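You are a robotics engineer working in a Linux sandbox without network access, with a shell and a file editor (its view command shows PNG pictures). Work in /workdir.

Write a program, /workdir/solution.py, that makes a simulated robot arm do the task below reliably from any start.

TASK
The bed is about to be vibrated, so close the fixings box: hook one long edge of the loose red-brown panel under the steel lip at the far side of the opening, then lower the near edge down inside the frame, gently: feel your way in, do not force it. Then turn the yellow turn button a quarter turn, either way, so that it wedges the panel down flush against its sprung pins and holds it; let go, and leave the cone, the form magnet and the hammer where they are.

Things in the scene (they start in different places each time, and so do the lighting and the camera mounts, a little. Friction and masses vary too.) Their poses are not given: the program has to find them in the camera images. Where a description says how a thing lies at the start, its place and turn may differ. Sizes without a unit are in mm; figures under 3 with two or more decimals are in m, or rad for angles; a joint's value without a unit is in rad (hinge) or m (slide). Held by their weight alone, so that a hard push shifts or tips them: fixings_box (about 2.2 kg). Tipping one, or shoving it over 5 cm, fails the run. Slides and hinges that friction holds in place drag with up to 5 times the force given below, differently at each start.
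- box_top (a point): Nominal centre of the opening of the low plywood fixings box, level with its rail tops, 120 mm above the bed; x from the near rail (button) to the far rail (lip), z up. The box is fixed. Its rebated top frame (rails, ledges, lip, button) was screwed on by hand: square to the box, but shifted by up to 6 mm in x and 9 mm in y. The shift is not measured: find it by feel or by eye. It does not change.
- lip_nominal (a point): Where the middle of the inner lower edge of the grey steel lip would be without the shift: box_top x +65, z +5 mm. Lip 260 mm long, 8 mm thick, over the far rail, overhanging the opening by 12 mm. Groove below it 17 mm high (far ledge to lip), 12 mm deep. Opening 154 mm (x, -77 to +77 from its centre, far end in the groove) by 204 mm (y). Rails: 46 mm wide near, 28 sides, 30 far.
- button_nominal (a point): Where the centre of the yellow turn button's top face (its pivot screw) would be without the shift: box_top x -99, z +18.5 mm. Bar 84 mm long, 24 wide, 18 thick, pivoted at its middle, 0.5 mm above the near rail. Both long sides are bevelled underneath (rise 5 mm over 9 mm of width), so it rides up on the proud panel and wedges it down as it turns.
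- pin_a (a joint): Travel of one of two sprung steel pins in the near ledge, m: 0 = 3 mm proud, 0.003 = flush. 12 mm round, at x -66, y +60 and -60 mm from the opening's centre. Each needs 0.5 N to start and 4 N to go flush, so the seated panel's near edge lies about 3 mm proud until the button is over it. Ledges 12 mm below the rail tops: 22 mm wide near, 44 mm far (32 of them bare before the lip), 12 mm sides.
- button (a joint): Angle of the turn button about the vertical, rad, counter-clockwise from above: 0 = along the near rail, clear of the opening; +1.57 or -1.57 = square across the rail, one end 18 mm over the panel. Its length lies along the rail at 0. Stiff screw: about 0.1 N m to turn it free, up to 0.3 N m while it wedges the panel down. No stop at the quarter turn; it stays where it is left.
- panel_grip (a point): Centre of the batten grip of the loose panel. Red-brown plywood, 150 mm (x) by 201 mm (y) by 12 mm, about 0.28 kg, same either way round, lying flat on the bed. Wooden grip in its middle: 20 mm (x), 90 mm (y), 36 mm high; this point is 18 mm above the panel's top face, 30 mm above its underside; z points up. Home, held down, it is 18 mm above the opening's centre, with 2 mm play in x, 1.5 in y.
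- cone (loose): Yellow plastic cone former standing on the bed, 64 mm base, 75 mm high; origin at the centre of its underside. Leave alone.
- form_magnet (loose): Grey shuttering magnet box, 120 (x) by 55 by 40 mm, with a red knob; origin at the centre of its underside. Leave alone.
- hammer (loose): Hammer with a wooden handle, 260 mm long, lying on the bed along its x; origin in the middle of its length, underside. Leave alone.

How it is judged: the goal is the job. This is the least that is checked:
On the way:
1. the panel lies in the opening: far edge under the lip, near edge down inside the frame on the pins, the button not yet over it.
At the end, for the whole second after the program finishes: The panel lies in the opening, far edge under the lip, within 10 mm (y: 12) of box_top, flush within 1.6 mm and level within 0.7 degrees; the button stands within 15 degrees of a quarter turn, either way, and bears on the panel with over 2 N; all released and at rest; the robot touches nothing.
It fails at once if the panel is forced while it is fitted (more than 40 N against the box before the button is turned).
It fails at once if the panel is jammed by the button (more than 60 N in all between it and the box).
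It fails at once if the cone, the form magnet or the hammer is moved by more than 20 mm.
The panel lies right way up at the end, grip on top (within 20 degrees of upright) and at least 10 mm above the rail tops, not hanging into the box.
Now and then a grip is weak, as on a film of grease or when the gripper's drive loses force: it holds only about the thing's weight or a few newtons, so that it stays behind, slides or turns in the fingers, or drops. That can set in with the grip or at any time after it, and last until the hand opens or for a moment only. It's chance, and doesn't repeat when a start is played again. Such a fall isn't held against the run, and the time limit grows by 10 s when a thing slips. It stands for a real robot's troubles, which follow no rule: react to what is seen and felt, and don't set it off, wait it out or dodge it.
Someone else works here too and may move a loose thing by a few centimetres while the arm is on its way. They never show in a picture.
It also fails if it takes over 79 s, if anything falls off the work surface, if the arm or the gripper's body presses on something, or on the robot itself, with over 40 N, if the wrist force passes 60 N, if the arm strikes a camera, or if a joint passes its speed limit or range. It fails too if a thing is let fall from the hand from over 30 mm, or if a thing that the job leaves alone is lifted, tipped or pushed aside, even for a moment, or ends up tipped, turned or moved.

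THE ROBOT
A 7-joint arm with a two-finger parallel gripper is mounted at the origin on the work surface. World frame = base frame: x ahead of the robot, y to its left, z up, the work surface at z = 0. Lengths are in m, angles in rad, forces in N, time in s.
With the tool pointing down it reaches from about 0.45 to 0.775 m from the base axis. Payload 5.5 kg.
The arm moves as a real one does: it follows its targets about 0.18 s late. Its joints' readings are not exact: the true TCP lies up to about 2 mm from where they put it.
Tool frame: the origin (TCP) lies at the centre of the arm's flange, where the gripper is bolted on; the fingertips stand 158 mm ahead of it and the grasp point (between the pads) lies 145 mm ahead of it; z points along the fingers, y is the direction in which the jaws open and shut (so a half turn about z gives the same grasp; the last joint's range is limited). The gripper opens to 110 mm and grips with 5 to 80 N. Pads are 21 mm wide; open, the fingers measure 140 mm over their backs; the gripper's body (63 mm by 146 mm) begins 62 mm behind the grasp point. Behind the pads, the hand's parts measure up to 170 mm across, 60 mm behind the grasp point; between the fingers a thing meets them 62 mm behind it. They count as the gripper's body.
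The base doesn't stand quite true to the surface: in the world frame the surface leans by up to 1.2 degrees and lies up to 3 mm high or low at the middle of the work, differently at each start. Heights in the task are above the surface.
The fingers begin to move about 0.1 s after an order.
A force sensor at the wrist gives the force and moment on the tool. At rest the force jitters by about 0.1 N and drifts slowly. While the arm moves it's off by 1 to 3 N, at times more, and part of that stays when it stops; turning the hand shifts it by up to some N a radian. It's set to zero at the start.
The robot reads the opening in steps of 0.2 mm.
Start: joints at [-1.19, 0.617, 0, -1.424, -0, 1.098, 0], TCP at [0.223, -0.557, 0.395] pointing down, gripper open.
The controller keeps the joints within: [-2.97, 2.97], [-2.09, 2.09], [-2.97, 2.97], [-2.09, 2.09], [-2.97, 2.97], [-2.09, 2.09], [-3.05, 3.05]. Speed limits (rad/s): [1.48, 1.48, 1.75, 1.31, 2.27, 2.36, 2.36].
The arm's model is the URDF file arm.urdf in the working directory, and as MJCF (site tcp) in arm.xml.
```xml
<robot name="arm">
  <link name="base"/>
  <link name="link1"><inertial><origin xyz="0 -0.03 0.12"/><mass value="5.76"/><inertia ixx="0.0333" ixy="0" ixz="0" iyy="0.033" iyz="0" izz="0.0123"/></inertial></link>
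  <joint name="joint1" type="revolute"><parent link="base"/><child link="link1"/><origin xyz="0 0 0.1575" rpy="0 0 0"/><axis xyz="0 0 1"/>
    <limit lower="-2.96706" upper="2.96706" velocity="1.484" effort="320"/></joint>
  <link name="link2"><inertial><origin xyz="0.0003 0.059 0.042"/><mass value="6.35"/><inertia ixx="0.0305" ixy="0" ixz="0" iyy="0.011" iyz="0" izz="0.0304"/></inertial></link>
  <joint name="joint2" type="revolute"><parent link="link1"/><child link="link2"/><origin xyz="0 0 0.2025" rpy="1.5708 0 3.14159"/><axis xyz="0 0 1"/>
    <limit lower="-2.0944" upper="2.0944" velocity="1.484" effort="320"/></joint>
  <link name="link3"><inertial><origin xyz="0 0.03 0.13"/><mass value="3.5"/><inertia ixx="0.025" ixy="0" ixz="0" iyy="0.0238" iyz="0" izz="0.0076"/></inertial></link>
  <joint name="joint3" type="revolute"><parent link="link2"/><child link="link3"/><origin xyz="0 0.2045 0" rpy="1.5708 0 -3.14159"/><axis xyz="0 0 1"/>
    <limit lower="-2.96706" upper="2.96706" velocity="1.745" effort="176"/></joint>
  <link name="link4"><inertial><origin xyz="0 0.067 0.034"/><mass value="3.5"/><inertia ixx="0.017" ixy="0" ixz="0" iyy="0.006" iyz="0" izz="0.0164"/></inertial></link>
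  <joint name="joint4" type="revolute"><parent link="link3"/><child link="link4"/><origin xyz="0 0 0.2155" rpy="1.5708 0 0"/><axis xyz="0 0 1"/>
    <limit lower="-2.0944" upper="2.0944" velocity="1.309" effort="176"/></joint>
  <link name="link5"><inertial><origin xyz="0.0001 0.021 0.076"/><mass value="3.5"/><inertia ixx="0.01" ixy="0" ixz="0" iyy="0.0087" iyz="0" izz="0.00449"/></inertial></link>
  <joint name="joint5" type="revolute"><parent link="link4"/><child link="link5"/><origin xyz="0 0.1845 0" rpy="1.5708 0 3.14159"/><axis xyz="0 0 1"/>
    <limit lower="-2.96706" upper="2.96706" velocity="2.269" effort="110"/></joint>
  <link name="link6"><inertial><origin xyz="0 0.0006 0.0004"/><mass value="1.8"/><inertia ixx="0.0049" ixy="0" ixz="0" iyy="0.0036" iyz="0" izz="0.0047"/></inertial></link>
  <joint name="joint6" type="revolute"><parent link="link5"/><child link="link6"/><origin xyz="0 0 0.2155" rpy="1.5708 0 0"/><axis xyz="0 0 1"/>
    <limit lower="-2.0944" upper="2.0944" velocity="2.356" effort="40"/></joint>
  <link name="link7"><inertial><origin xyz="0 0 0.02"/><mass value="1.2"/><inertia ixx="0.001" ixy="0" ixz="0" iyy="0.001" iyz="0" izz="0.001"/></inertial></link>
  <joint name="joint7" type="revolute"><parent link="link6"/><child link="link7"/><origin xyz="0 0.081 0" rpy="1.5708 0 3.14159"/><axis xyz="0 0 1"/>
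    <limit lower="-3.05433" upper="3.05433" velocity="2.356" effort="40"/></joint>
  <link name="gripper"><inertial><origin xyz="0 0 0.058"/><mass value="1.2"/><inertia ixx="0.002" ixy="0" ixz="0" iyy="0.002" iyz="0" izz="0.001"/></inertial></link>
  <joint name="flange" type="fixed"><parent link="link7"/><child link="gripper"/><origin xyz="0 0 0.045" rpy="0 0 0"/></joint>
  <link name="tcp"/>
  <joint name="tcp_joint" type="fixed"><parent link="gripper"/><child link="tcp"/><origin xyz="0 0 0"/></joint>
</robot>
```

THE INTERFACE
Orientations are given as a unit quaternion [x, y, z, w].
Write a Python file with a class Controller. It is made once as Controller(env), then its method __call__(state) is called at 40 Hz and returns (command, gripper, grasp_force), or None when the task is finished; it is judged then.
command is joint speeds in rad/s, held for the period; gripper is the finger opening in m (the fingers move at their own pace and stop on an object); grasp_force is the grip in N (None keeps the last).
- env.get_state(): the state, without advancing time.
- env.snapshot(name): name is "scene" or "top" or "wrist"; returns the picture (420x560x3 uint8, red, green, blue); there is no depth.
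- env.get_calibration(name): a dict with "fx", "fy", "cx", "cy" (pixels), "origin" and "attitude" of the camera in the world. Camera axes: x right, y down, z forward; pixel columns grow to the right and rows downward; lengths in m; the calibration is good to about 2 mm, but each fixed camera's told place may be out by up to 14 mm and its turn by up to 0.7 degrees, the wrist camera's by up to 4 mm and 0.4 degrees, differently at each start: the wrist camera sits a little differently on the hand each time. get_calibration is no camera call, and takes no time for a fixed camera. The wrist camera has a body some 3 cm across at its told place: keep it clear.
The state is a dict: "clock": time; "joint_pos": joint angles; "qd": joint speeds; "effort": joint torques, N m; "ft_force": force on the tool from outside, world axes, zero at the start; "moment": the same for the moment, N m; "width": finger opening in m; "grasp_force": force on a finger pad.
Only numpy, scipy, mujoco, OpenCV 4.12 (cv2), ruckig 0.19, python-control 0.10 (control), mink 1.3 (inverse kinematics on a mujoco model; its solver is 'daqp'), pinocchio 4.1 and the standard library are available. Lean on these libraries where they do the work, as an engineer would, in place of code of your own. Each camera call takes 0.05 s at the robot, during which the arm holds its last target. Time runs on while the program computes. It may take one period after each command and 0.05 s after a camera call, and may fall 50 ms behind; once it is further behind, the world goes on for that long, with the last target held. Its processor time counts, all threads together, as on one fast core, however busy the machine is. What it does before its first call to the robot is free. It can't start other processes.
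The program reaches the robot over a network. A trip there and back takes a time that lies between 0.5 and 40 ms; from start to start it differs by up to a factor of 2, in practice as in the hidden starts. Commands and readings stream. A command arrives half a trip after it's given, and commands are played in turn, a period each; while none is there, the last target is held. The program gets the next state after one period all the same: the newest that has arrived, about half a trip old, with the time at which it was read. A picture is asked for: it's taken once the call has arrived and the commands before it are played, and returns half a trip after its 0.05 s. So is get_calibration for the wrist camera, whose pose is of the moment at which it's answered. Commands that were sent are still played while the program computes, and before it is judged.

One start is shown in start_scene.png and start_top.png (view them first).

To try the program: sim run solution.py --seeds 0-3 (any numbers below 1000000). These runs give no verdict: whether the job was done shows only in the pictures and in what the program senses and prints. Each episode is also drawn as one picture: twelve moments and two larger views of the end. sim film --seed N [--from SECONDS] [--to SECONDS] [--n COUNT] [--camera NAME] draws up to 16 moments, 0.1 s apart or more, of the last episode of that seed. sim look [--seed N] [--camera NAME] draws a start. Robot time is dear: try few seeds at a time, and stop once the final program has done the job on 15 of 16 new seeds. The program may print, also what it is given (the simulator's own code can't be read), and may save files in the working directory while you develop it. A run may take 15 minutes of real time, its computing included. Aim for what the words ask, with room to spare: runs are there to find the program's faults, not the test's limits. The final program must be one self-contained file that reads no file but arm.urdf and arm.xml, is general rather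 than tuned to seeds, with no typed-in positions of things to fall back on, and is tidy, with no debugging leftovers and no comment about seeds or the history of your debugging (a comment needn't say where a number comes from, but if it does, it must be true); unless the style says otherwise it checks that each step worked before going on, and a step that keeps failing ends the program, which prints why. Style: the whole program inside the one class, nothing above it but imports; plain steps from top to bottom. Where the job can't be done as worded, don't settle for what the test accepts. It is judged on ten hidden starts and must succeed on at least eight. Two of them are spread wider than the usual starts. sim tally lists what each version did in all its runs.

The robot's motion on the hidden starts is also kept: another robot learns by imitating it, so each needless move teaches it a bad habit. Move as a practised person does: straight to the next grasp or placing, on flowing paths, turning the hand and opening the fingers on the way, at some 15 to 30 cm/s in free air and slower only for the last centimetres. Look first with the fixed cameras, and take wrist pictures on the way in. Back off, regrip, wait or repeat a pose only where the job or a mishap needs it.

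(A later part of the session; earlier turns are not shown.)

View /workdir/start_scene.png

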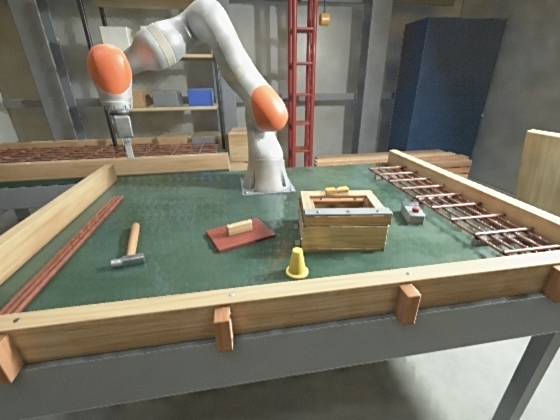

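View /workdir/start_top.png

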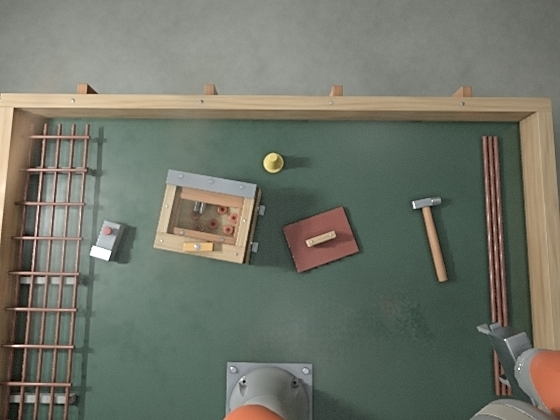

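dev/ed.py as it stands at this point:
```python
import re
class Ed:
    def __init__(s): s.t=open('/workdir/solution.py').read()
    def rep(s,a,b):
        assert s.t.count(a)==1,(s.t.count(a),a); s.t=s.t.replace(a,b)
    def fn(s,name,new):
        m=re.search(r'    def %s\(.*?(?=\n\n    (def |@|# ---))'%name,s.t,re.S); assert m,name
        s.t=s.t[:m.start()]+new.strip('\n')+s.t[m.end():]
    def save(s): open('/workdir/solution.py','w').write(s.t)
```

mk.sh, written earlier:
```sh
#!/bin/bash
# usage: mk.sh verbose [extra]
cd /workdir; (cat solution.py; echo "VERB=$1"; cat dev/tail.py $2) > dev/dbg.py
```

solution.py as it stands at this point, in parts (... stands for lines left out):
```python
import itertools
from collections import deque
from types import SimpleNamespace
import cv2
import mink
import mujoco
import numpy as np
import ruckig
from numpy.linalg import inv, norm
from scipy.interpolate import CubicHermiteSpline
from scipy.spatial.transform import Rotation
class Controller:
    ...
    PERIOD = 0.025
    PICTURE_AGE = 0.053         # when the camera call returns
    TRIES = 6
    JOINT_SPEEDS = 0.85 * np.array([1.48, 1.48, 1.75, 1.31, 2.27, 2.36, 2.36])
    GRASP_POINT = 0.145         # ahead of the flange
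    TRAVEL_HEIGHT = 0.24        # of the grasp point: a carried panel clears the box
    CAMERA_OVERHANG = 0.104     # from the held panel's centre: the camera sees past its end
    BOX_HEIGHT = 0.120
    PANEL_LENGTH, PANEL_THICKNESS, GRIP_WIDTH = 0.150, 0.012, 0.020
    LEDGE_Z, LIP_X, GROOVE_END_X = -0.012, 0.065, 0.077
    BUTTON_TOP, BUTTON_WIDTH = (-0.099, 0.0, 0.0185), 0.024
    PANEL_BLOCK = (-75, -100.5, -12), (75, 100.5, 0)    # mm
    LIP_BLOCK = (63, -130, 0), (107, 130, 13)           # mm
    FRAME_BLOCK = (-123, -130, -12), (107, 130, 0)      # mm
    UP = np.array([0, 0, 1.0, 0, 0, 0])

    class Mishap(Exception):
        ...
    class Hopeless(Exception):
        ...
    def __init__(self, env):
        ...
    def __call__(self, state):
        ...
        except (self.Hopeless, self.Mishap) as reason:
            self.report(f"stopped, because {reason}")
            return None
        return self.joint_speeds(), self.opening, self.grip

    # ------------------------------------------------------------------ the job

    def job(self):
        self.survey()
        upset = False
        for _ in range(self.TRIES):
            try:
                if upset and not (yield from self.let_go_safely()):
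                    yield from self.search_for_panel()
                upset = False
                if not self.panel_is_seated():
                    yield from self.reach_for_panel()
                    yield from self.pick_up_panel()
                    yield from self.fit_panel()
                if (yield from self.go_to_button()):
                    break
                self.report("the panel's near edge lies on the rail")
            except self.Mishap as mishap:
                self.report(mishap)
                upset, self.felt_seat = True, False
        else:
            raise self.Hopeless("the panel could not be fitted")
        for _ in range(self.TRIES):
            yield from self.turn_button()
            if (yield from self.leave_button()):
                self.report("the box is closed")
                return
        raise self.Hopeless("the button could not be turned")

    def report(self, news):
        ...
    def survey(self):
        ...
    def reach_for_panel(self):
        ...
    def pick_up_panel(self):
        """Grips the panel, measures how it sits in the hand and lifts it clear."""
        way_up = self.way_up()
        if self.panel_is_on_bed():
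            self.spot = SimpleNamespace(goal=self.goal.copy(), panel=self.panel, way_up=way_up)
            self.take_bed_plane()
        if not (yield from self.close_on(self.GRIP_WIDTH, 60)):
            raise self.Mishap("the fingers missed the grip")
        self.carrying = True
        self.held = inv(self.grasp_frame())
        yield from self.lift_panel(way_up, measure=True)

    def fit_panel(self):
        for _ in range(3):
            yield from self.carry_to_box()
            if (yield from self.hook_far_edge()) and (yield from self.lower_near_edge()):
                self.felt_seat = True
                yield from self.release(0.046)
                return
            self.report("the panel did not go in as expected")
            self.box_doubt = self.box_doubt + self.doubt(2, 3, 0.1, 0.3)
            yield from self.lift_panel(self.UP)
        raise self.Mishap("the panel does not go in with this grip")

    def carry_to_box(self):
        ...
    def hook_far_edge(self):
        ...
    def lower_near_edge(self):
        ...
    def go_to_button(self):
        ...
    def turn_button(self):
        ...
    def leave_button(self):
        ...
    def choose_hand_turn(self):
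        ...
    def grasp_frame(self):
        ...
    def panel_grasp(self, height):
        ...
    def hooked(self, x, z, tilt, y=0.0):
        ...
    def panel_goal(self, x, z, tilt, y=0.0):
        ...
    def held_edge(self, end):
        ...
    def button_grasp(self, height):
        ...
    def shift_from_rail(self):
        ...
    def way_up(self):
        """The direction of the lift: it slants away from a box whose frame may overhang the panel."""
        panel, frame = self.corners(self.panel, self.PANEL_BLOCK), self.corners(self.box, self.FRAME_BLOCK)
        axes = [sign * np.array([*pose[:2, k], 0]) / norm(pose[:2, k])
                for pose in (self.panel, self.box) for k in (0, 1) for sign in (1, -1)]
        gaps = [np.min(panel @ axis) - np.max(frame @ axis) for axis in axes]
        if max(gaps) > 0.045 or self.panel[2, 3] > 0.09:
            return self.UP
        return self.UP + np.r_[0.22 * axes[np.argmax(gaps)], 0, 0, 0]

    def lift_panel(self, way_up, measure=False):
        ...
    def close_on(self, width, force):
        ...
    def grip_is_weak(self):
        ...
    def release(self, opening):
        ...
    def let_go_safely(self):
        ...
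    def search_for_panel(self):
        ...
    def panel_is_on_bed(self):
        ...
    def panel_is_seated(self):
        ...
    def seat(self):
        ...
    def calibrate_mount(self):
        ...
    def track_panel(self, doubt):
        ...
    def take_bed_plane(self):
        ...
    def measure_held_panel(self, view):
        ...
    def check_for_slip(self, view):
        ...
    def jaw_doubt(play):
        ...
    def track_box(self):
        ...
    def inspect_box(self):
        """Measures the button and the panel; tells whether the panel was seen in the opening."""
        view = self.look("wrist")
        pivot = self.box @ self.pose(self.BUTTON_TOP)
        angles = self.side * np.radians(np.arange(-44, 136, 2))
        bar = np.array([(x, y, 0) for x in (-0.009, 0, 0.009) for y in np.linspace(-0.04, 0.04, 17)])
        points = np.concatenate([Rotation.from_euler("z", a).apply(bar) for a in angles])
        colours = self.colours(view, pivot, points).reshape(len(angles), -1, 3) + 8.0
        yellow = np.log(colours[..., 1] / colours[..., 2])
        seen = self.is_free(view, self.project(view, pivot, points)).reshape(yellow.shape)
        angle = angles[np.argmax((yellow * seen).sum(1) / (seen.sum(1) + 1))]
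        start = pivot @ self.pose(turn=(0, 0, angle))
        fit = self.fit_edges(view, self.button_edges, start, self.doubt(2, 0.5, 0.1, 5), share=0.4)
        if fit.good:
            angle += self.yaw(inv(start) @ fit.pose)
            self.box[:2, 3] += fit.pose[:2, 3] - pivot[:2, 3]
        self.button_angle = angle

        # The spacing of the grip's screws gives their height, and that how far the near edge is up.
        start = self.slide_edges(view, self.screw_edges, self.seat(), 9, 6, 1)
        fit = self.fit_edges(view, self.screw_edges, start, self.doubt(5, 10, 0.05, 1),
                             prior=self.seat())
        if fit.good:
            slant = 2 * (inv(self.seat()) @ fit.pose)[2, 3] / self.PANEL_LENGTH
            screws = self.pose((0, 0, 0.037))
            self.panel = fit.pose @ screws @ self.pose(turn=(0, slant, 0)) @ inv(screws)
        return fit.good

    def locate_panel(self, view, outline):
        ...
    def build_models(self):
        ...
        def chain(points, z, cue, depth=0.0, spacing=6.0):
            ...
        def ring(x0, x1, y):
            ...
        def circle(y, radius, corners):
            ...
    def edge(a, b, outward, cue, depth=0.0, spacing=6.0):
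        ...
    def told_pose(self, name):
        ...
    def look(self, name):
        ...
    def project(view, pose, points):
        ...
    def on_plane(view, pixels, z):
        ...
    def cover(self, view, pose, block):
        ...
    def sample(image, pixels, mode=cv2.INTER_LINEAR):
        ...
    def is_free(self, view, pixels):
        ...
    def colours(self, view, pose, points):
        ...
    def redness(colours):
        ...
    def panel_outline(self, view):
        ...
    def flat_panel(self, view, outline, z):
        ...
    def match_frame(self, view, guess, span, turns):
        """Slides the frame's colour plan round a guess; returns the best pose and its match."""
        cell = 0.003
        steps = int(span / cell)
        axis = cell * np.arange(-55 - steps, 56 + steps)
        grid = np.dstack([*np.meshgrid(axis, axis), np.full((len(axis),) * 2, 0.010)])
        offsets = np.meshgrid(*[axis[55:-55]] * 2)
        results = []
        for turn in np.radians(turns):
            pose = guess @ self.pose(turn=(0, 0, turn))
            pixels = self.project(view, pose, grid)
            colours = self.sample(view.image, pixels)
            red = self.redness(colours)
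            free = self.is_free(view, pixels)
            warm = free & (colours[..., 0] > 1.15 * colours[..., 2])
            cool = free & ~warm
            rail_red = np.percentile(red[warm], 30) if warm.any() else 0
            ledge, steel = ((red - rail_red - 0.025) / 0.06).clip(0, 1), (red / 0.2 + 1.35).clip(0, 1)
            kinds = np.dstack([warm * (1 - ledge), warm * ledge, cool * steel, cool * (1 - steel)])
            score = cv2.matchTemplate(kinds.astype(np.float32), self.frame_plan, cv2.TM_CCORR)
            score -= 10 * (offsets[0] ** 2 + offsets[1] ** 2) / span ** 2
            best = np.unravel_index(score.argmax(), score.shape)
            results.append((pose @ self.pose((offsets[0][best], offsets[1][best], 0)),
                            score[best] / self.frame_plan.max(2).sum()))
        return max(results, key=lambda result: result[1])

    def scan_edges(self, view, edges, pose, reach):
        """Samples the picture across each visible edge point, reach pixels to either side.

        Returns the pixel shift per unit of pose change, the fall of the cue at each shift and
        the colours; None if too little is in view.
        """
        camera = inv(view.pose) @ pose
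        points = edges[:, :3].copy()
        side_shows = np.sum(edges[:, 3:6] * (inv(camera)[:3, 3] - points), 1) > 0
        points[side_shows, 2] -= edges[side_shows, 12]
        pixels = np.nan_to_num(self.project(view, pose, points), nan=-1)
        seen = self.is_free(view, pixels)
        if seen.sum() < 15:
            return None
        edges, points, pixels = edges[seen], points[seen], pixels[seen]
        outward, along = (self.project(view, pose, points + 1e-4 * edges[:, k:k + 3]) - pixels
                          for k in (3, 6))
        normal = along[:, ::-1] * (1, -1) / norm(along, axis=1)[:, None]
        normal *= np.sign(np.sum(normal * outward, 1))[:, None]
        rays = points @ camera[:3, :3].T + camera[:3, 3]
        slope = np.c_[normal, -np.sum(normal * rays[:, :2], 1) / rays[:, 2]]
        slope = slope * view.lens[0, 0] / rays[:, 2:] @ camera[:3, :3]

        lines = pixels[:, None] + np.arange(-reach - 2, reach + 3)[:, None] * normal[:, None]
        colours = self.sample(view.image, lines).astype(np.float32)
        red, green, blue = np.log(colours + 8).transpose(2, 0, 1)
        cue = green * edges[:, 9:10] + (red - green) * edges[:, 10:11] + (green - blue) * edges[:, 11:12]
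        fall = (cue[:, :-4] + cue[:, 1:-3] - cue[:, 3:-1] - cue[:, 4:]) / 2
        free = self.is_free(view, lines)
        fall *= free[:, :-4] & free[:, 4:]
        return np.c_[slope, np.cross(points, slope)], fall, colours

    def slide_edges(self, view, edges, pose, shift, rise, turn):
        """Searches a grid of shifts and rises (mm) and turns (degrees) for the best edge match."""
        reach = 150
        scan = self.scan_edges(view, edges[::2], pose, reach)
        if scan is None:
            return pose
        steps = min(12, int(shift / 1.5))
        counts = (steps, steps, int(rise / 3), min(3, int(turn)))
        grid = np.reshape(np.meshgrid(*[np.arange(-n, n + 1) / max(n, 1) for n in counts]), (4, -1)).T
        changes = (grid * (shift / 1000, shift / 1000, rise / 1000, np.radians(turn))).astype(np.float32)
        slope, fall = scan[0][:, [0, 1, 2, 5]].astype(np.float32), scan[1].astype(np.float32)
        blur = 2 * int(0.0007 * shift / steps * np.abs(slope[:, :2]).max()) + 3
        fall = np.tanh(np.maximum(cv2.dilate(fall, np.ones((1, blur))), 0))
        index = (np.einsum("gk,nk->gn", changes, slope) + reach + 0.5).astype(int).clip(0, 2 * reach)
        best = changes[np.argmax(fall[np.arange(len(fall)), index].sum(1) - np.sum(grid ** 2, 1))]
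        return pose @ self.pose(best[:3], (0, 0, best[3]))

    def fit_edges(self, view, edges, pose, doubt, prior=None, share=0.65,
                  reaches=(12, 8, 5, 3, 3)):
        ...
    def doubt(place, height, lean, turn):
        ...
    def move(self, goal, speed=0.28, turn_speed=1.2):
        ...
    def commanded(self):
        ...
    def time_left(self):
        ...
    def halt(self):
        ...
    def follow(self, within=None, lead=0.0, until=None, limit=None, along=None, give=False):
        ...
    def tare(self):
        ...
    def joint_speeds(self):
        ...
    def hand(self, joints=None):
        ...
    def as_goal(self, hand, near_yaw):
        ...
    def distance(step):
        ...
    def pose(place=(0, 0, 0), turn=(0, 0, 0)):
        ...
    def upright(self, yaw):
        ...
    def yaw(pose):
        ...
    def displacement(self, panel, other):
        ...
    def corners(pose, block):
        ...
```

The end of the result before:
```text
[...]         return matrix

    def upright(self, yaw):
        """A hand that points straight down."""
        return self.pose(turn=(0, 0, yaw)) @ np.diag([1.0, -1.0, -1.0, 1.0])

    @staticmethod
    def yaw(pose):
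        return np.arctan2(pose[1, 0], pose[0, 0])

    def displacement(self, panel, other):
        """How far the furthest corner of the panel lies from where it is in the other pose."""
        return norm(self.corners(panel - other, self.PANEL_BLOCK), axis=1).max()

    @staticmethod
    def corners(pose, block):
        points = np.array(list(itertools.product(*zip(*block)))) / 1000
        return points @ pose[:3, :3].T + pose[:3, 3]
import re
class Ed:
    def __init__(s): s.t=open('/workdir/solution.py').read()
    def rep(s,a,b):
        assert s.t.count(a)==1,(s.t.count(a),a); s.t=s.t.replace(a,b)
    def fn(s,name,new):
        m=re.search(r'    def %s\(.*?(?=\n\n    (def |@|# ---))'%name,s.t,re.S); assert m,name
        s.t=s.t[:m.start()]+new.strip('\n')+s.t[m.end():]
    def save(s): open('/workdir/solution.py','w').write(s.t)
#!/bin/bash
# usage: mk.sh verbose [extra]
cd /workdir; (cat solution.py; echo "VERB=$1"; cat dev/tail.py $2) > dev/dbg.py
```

```bash
cd /workdir/dev && cat > e15.py <<'EOF'
from ed import Ed
e=Ed()
e.rep("LEDGE_Z, LIP_X, GROOVE_END_X = -0.012, 0.065, 0.077","LEDGE_Z, GROOVE_END_X = -0.012, 0.077")
e.rep("""    def job(self):
""","""    def job(self):
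        \"\"\"Fits the panel, going back for it after a mishap, and then turns the button.\"\"\"
""")
e.rep("""    def fit_panel(self):
""","""    def fit_panel(self):
        \"\"\"Puts the held panel in the opening and lets go of it.\"\"\"
""")
e.rep("                self.felt_seat = True\n","                self.panel, self.felt_seat = self.seat(), True\n")
e.rep('''        """The direction of the lift: it slants away from a box whose frame may overhang the panel."""
        panel, frame = self.corners(self.panel, self.PANEL_BLOCK), self.corners(self.box, self.FRAME_BLOCK)
''','''        """The direction of the lift: it slants away from a frame that may overhang the panel."""
        panel = self.corners(self.panel, self.PANEL_BLOCK)
        frame = self.corners(self.box, self.FRAME_BLOCK)
''')
e.rep('''        bar = np.array([(x, y, 0) for x in (-0.009, 0, 0.009) for y in np.linspace(-0.04, 0.04, 17)])
''','''        bar = np.array([(x, y, 0) for x in (-9, 0, 9) for y in range(-40, 41, 5)]) / 1000
''')
e.rep('''            ledge, steel = ((red - rail_red - 0.025) / 0.06).clip(0, 1), (red / 0.2 + 1.35).clip(0, 1)
''','''            ledge = ((red - rail_red - 0.025) / 0.06).clip(0, 1)
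            steel = (red / 0.2 + 1.35).clip(0, 1)
''')
e.rep('''        cue = green * edges[:, 9:10] + (red - green) * edges[:, 10:11] + (green - blue) * edges[:, 11:12]
''','''        cue = (green * edges[:, 9:10] + (red - green) * edges[:, 10:11]
               + (green - blue) * edges[:, 11:12])
''')
e.rep('''        grid = np.reshape(np.meshgrid(*[np.arange(-n, n + 1) / max(n, 1) for n in counts]), (4, -1)).T
        changes = (grid * (shift / 1000, shift / 1000, rise / 1000, np.radians(turn))).astype(np.float32)
''','''        axes = [np.arange(-n, n + 1) / max(n, 1) for n in counts]
        grid = np.reshape(np.meshgrid(*axes), (4, -1)).T
        changes = np.float32(grid * (shift / 1000, shift / 1000, rise / 1000, np.radians(turn)))
''')
e.rep('''        index = (np.einsum("gk,nk->gn", changes, slope) + reach + 0.5).astype(int).clip(0, 2 * reach)
''','''        index = np.einsum("gk,nk->gn", changes, slope) + reach + 0.5
        index = index.astype(int).clip(0, 2 * reach)
''')
e.rep('''        if self.panel_is_on_bed():
            self.spot = SimpleNamespace(goal=self.goal.copy(), panel=self.panel, way_up=way_up)
            self.take_bed_plane()
''','''        if self.panel_is_on_bed() or self.spot is None:
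            self.spot = SimpleNamespace(goal=self.goal.copy(), panel=self.panel, way_up=way_up)
        if self.panel_is_on_bed():
            self.take_bed_plane()
''')
e.save()
EOF
python e15.py; cd ..; awk 'length>100{print FILENAME": "FNR": "length}' solution.py; python -m pyflakes solution.py 2>&1 | head; cp solution.py dev/v_final1.py; sim run solution.py --seeds 100-103
```

```text
seed 100: ran (21.31 s, 0.3 s of it while the program computed)
  peaks (forces smoothed over 0.04 s; joint_speed as a share of its limit): {'wrist_N': 6.34, 'joint_speed': 0.42}
  printed:
    20.0 s: the box is closed
seed 101: ran (23.32 s, 0.29 s of it while the program computed)
  peaks (forces smoothed over 0.04 s; joint_speed as a share of its limit): {'wrist_N': 6.13, 'joint_speed': 0.49}
  printed:
    22.0 s: the box is closed
seed 102: ran (3.44 s, 1.56 s of it while the program computed)
  peaks (forces smoothed over 0.04 s; joint_speed as a share of its limit): {'wrist_N': 0.03, 'joint_speed': 0.0}
  printed:
    1.9 s: stopped, because the top camera does not show both the panel and the box
seed 103: ran (42.48 s, 0.29 s of it while the program computed)
  peaks (forces smoothed over 0.04 s; joint_speed as a share of its limit): {'wrist_N': 8.83, 'joint_speed': 0.52}; upsets: ['panel was moved 18 mm at 2.9 s']
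  printed:
    10.2 s: the panel did not go in as expected
    11.1 s: the panel has slipped in the fingers
    19.9 s: the panel has slipped in the fingers
    41.2 s: the box is closed
seed 100 drawn, picture: /workdir/pics/film_44_100.png
seed 101 drawn, picture: /workdir/pics/film_44_101.png
seed 103 drawn, picture: /workdir/pics/film_44_103.png
4 run
```

```bash
cd /workdir && sim look --seed 102 --camera top; cat dev/tail.py; cat dev/t_top.py; cat dev/plot.py; ls data | tail -20
```

View /workdir/pics/film_44_103.png

```text
picture: /workdir/pics/look_33.png

import pickle, time, inspect
Base=Controller
def show(T): return np.round(np.r_[T[:3,3]*1e3,np.degrees([np.arcsin(T[0,2]),np.arcsin(T[1,2]),np.arctan2(T[1,0],T[0,0])])],2).tolist()
class Controller(Base):
    VERBOSE=VERB
    def __init__(s,env):
        s.views=[]; s.log=[]; s.ev=[]; s.phase=''; s.t0={}
        super().__init__(env)
    def say(s,*a):
        m='%.2f '%s.state['clock']+' '.join(map(str,a)); s.ev.append(m)
        if s.VERBOSE: print(m)
    def look(s,name):
        v=super().look(name); v.fits=[]; v.t=s.state['clock']; v.by=inspect.stack(0)[1].function if 0 else s.phase; s.views.append(v)
        v.ctx={k:np.copy(getattr(s,k)) for k in ('box','panel','held','box_doubt','mount','side') if hasattr(s,k)}; v.free0=v.free.copy()
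        return v
    def fit_edges(s,view,edges,*a,**k):
        f=super().fit_edges(view,edges,*a,**k)
        n=[k for k in ('panel_edges','sunk_panel_edges','button_edges',"frame_edges","slip_marks","screw_edges") if getattr(s,k) is edges] or ['pads']
        view.fits.append((n[0],edges,f))
        s.say('  fit',n[0],show(f.pose),f.good,'sd',np.round(np.sqrt(f.doubt.diagonal()[:3])*1e3,2).tolist() if hasattr(f,'doubt') else '','score %.1f'%getattr(f,'score',0), 'held %s'%show(np.diag([1,-1,-1,1])@inv(view.hand)@f.pose) if s.carrying and n[0] in ("panel_edges","slip_marks","pads") else '', 'inbox %s'%show(inv(s.box)@f.pose) if hasattr(s,"box") and n[0] in("screw_edges","pads",'button_edges') else '')
        return f
    def halt(s):
        if s.carrying: s.say('  halt far',np.round(np.r_[s.held_edge(1),s.held_edge(-1)[1]]*1e3,2).tolist(),'F',np.round((s.forces[-1]-s.zero),2))
        super().halt()
    def __call__(s,st):
        try: out=super().__call__(st)
        except Exception:
            s.dump(); raise
        if out is None: s.dump(); return out
        fe=np.r_[s.held_edge(1),s.held_edge(-1)[1]] if s.carrying and hasattr(s,'held') else np.full(3,np.nan)
        if s.phase=="reach_for_panel" and getattr(s,"nv",0)!=len(s.views) and getattr(s,"ti",0): s.nv=len(s.views); s.dump(False)
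        s.log.append((st,s.zero.copy(),s.commanded(),s.hand(st['joint_pos']),fe,s.phase))
        return s.inject(out)
    def inject(s,out): return out
    def dump(s,say=True):
        name='data/r_%d.pkl'%(abs(s.lenses['top']['origin'][0])*1e7%1e5)
        pickle.dump(dict(views=s.views,log=s.log,ev=s.ev),open(name,'wb'))
        if say: print(name,"box",show(s.box),'panel in box',show(inv(s.box)@s.panel),'button %.1f'%np.degrees(getattr(s,'button_angle',0)))
def wrap(n):
    f=getattr(Base,n)
    def g(s,*a,**k):
        s.phase=n; s.t0[n]=s.state['clock']; s.say(n); return (yield from f(s,*a,**k))
    setattr(Controller,n,g)
for n in 'reach_for_panel pick_up_panel carry_to_box hook_far_edge lower_near_edge go_to_button turn_button leave_button let_go_safely search_for_panel lift_panel'.split(): wrap(n)
import sys,pickle,glob,cv2,numpy as np,time
sys.path.insert(0,'.')
from solution import Controller as C
from types import SimpleNamespace as NS
c=C.__new__(C); c.build_models(); cv2.setNumThreads(1)
v0=pickle.load(open('data/r_70015.pkl','rb'))['views'][1]; ims=[]
for i in [1,2,3,4,5,6]+list(range(9,int(sys.argv[1]))):
    im=cv2.imread(f'pics/look_{i}.png')[...,::-1].copy(); v=NS(image=im,free=np.ones((420,560),'u1'),pose=v0.pose,lens=v0.lens)
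    t=time.process_time(); o=c.panel_outline(v); P=c.flat_panel(v,o,.012)
    mid=c.on_plane(v,np.array([[280.,210]]),.12)[0]
    b,_=c.match_frame(v,c.pose(mid),.55,(-20,0,20)); b,m=c.match_frame(v,b,.04,np.arange(-30,31,2))
    s=cv2.minAreaRect(c.on_plane(v,o,.012)[:,:2].astype('f'))[1]
    print(i,np.round(P[:2,3],2),np.round(sorted(s),3),np.round(b[:2,3],2),round(np.degrees(c.yaw(b))),round(m,2),round(time.process_time()-t,2))
    for T,E in((P,c.panel_edges),(b,c.frame_edges)):
        for q in c.project(v,T,E[::2,:3]): im[int(q[1]),int(q[0])]=(0,255,255)
    ims.append(im[100:320,80:480,::-1])
cv2.imwrite('m.png',np.vstack([np.hstack(ims[i:i+5]) for i in range(0,30,5)]))
import sys,pickle,numpy as np,cv2
sys.path.insert(0,'.')
from solution import Controller as C
import matplotlib; matplotlib.use('Agg'); import matplotlib.pyplot as plt
D=pickle.load(open(sys.argv[1],'rb')); L=D['log']; t=np.array([l[0]['clock'] for l in L])
f,a=plt.subplots(5,1,figsize=(18,14),sharex=True)
a[0].plot(t,[l[0]['ft_force'] for l in L]); a[1].plot(t,[l[0]['moment'] for l in L])
p=np.array([l[3][:3,3] for l in L]); a[2].plot(t[2:],np.linalg.norm(p[2:]-p[:-2],axis=1)/(t[2:]-t[:-2]+1e-9)); a[2].plot(t,p[:,2]); a[2].plot(t,[abs(l[0]['qd'][6])/10 for l in L])
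a[3].plot(t,np.array([l[4] for l in L])*1e3-[65,0,0]); a[3].set_ylim(-20,20); a[4].plot(t,[l[0]['width']*1e3 for l in L]); a[4].plot(t,[l[0]['grasp_force'] for l in L])
for i in range(1,len(L)):
    if L[i][5]!=L[i-1][5]:
        for x in a: x.axvline(t[i],c='k',lw=.5)
        a[4].text(t[i],80,L[i][5],rotation=30)
for x in a: x.grid()
if len(sys.argv)>2: a[0].set_xlim(float(sys.argv[2]),float(sys.argv[3]))
plt.tight_layout(); plt.savefig('m2.png',dpi=85)
ims=[]
for v in D['views']:
    im=v.image[...,::-1].copy(); im[v.free==0]=(im[v.free==0]*.75).astype('u1')
    for n,E,f in v.fits:
        for q in C.project(v,f.pose,E[:,:3]): cv2.circle(im,tuple(np.int32(np.clip(q,-999,999)*16)),14,(0,255,0) if f.good else (255,0,255),-1,cv2.LINE_AA,4)
    cv2.putText(im,'%.1f %s'%(v.t,v.by),(5,410),0,.7,(255,255,255),2); ims.append(im)
ims=ims[:16] if len(sys.argv)>2 else ims[-16:]
while len(ims)%4: ims.append(0*ims[0])
cv2.imwrite('m.png',np.vstack([np.hstack(ims[i:i+4]) for i in range(0,len(ims),4)]))
r_39323.pkl
r_4072.pkl
r_43191.pkl
r_47999.pkl
r_50027.pkl
r_70015.pkl
r_7304.pkl
r_75964.pkl
r_77931.pkl
r_81970.pkl
r_82918.pkl
r_8631.pkl
r_86895.pkl
r_89128.pkl
r_92331.pkl
r_92567.pkl
r_92625.pkl
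r_93043.pkl
r_9471.pkl
r_95124.pkl
```

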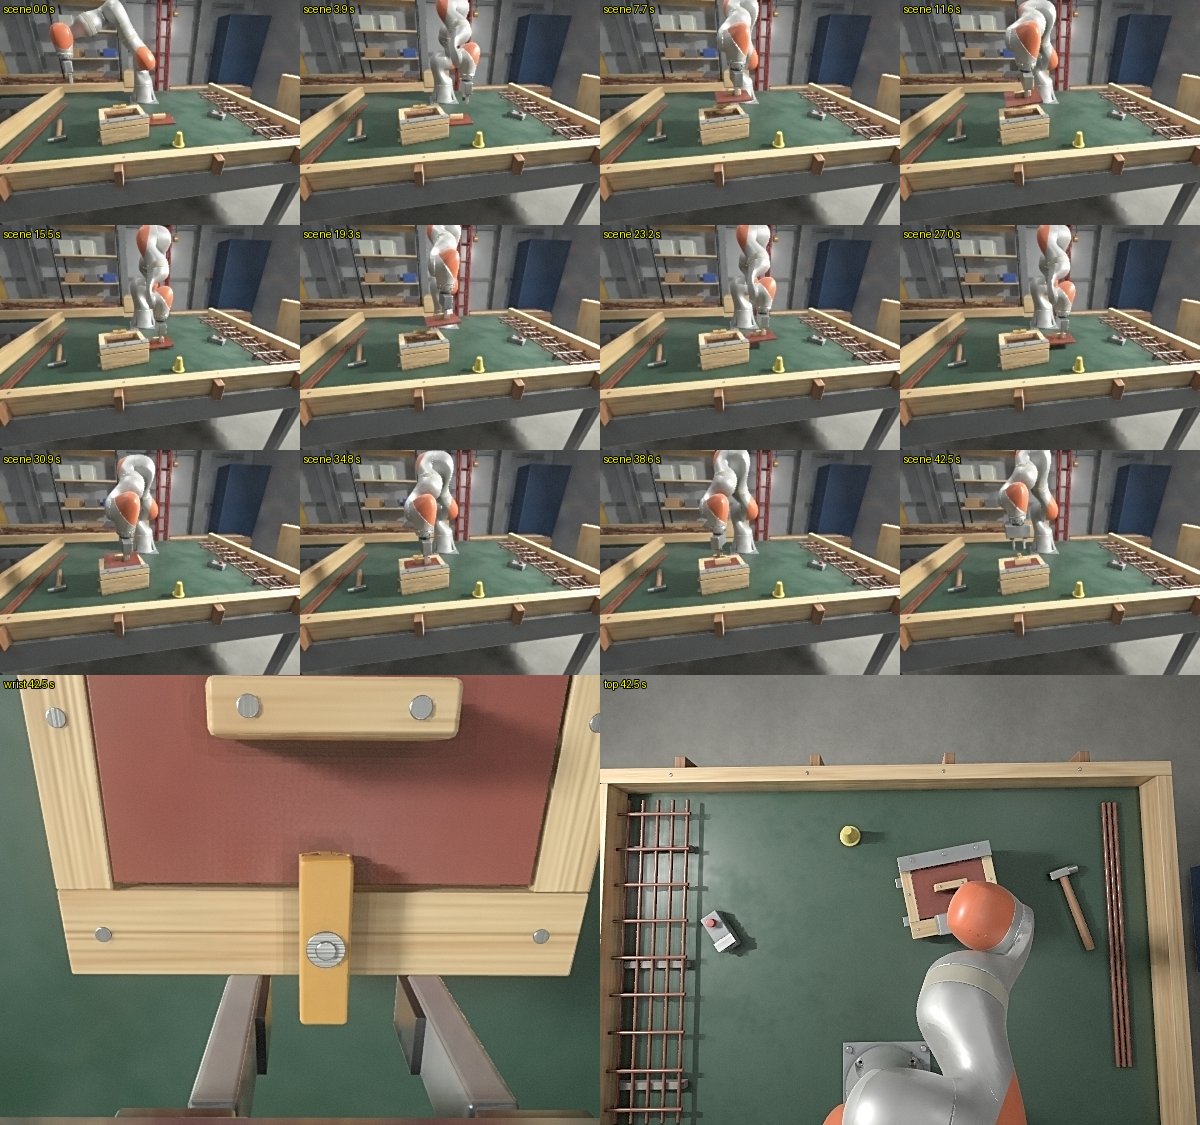

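View /workdir/pics/look_33.png

```bash
cd /workdir && dev/mk.sh 1 && sim run dev/dbg.py --seeds 102-103
```

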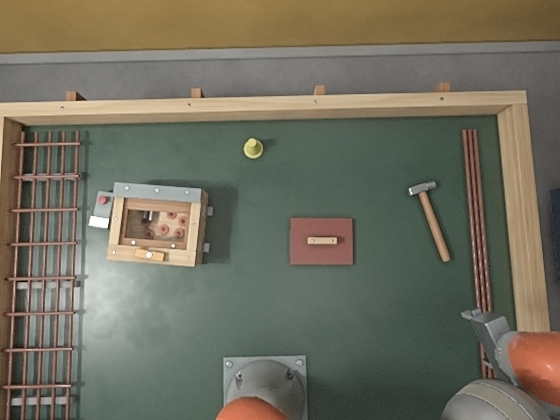

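```text
seed 102: stopped at 1.77 s: the program stopped with an error, or used up its computing time (1.77 s, 1.19 s of it while the program computed)
  peaks (forces smoothed over 0.04 s; joint_speed as a share of its limit): {'wrist_N': 0.03, 'joint_speed': 0.0}
  printed:
    Traceback (most recent call last):
      File "/workdir/dev/dbg.py", line 1040, in __call__
        if out is None: s.dump(); return out
                        ~~~~~~^^
      File "/workdir/dev/dbg.py", line 1049, in dump
        if say: print(name,"box",show(s.box),'panel in box',show(inv(s.box)@s.panel),'button %.1f'%np.degrees(getattr(s,'button_angle',0)))
                                                                            ^^^^^^^
    AttributeError: 'Controller' object has no attribute 'panel'
    0.09   fit pads [-84.9, 8.28, -120.28, 0.01, -0.01, -0.03] True sd [0.48, 0.6, 0.55] score 16.0  
    1.8 s: stopped, because the top camera does not show both the panel and the box
seed 103: ran (22.12 s, 0.25 s of it while the program computed)
  peaks (forces smoothed over 0.04 s; joint_speed as a share of its limit): {'wrist_N': 5.78, 'joint_speed': 0.45}; upsets: ['panel was moved 18 mm at 2.8 s']
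  printed:
    0.08   fit pads [-81.88, 6.02, -123.51, 0.01, -0.02, 0.02] True sd [0.47, 0.59, 0.44] score 18.8  
    0.16 reach_for_panel
    3.67   fit panel_edges [456.67, 41.47, 7.46, -0.49, 0.65, -179.19] True sd [0.36, 0.33, 0.76] score 22.4  
    4.35   fit panel_edges [456.4, 41.57, 7.91, -0.49, 0.62, -179.22] True sd [0.3, 0.21, 0.54] score 13.5  
    5.25 pick_up_panel
    5.58 lift_panel
    6.08   fit panel_edges [455.92, 44.8, 18.25, -0.47, 0.27, -179.19] True sd [0.23, 0.15, 0.32] score 16.0 held [16.49, 0.11, -17.28, 0.36, -0.02, -89.96] 
    6.33 carry_to_box
    7.92   fit slip_marks [551.98, -158.13, 216.36, 6.94, 2.05, -170.64] True sd [0.11, 0.36, 0.33] score 14.4 held [17.8, 0.1, -17.62, 0.23, -0.03, -89.99] 
    7.92   fit frame_edges [580.57, -197.17, 119.49, -0.5, 0.63, 10.24] False sd [2.7, 19.46, 5.05] score 4.0  
    8.81   fit slip_marks [561.16, -203.53, 181.15, 10.02, 2.58, -170.17] True sd [0.11, 0.36, 0.32] score 15.1 held [17.75, 0.07, -17.62, 0.24, -0.02, -89.99] 
    8.81   fit frame_edges [578.03, -188.41, 115.83, -0.5, 0.63, 10.35] True sd [0.61, 0.19, 0.89] score 8.3  
    9.23   fit slip_marks [560.15, -204.47, 175.88, 10.28, 2.8, -170.08] True sd [0.12, 0.42, 0.38] score 11.3 held [17.49, 0.17, -17.18, 0.08, -0.03, -89.99] 
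    9.23   fit frame_edges [578.13, -188.12, 116.14, -0.5, 0.63, 10.31] True sd [0.61, 0.18, 0.97] score 7.5  
    9.23 hook_far_edge
    10.81   halt far [58.98, -9.87, 28.96] F [-1.14 -0.78  2.05  0.07  0.06  0.02]
    12.53   halt far [78.57, -11.33, 19.9] F [-2.5  -0.87  0.27 -0.17  0.53  0.14]
    12.53 lower_near_edge
    14.33   halt far [75.17, -11.85, -10.41] F [-0.87 -0.08  2.28 -0.1   0.73 -0.01]
    14.56 go_to_button
    16.01   fit button_edges [481.88, -205.73, 136.53, -0.5, 0.63, 8.89] True sd [0.18, 0.34, 0.49] score 11.5  inbox [-99.14, -0.38, 18.49, 0.0, 0.0, -1.42]
    16.01   fit screw_edges [580.2, -188.61, 118.42, 0.49, 0.81, 10.24] True sd [1.0, 0.8, 1.43] score 5.6  inbox [0.68, -0.53, -0.28, 1.0, -0.0, -0.06]
    16.01 turn_button
    19.58 leave_button
    20.82   fit button_edges [481.45, -205.36, 136.5, -0.5, 0.63, -79.39] True sd [0.18, 0.41, 0.49] score 9.9  inbox [-99.37, 0.39, 18.4, -0.0, -0.0, -89.69]
    20.82   fit screw_edges [580.72, -188.87, 118.67, 0.49, 0.81, 10.23] True sd [0.28, 0.26, 1.23] score 4.0  inbox [1.5, -1.32, -0.12, 1.0, -0.0, -0.07]
    20.8 s: the box is closed
    data/r_70428.pkl box [579.01, -187.84, 118.76, -0.5, 0.63, 10.31] panel in box [2.19, -1.32, -0.13, -0.07, 0.0, -0.07] button -89.7
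seed 103 drawn, picture: /workdir/pics/film_46_103.png
2 run
```

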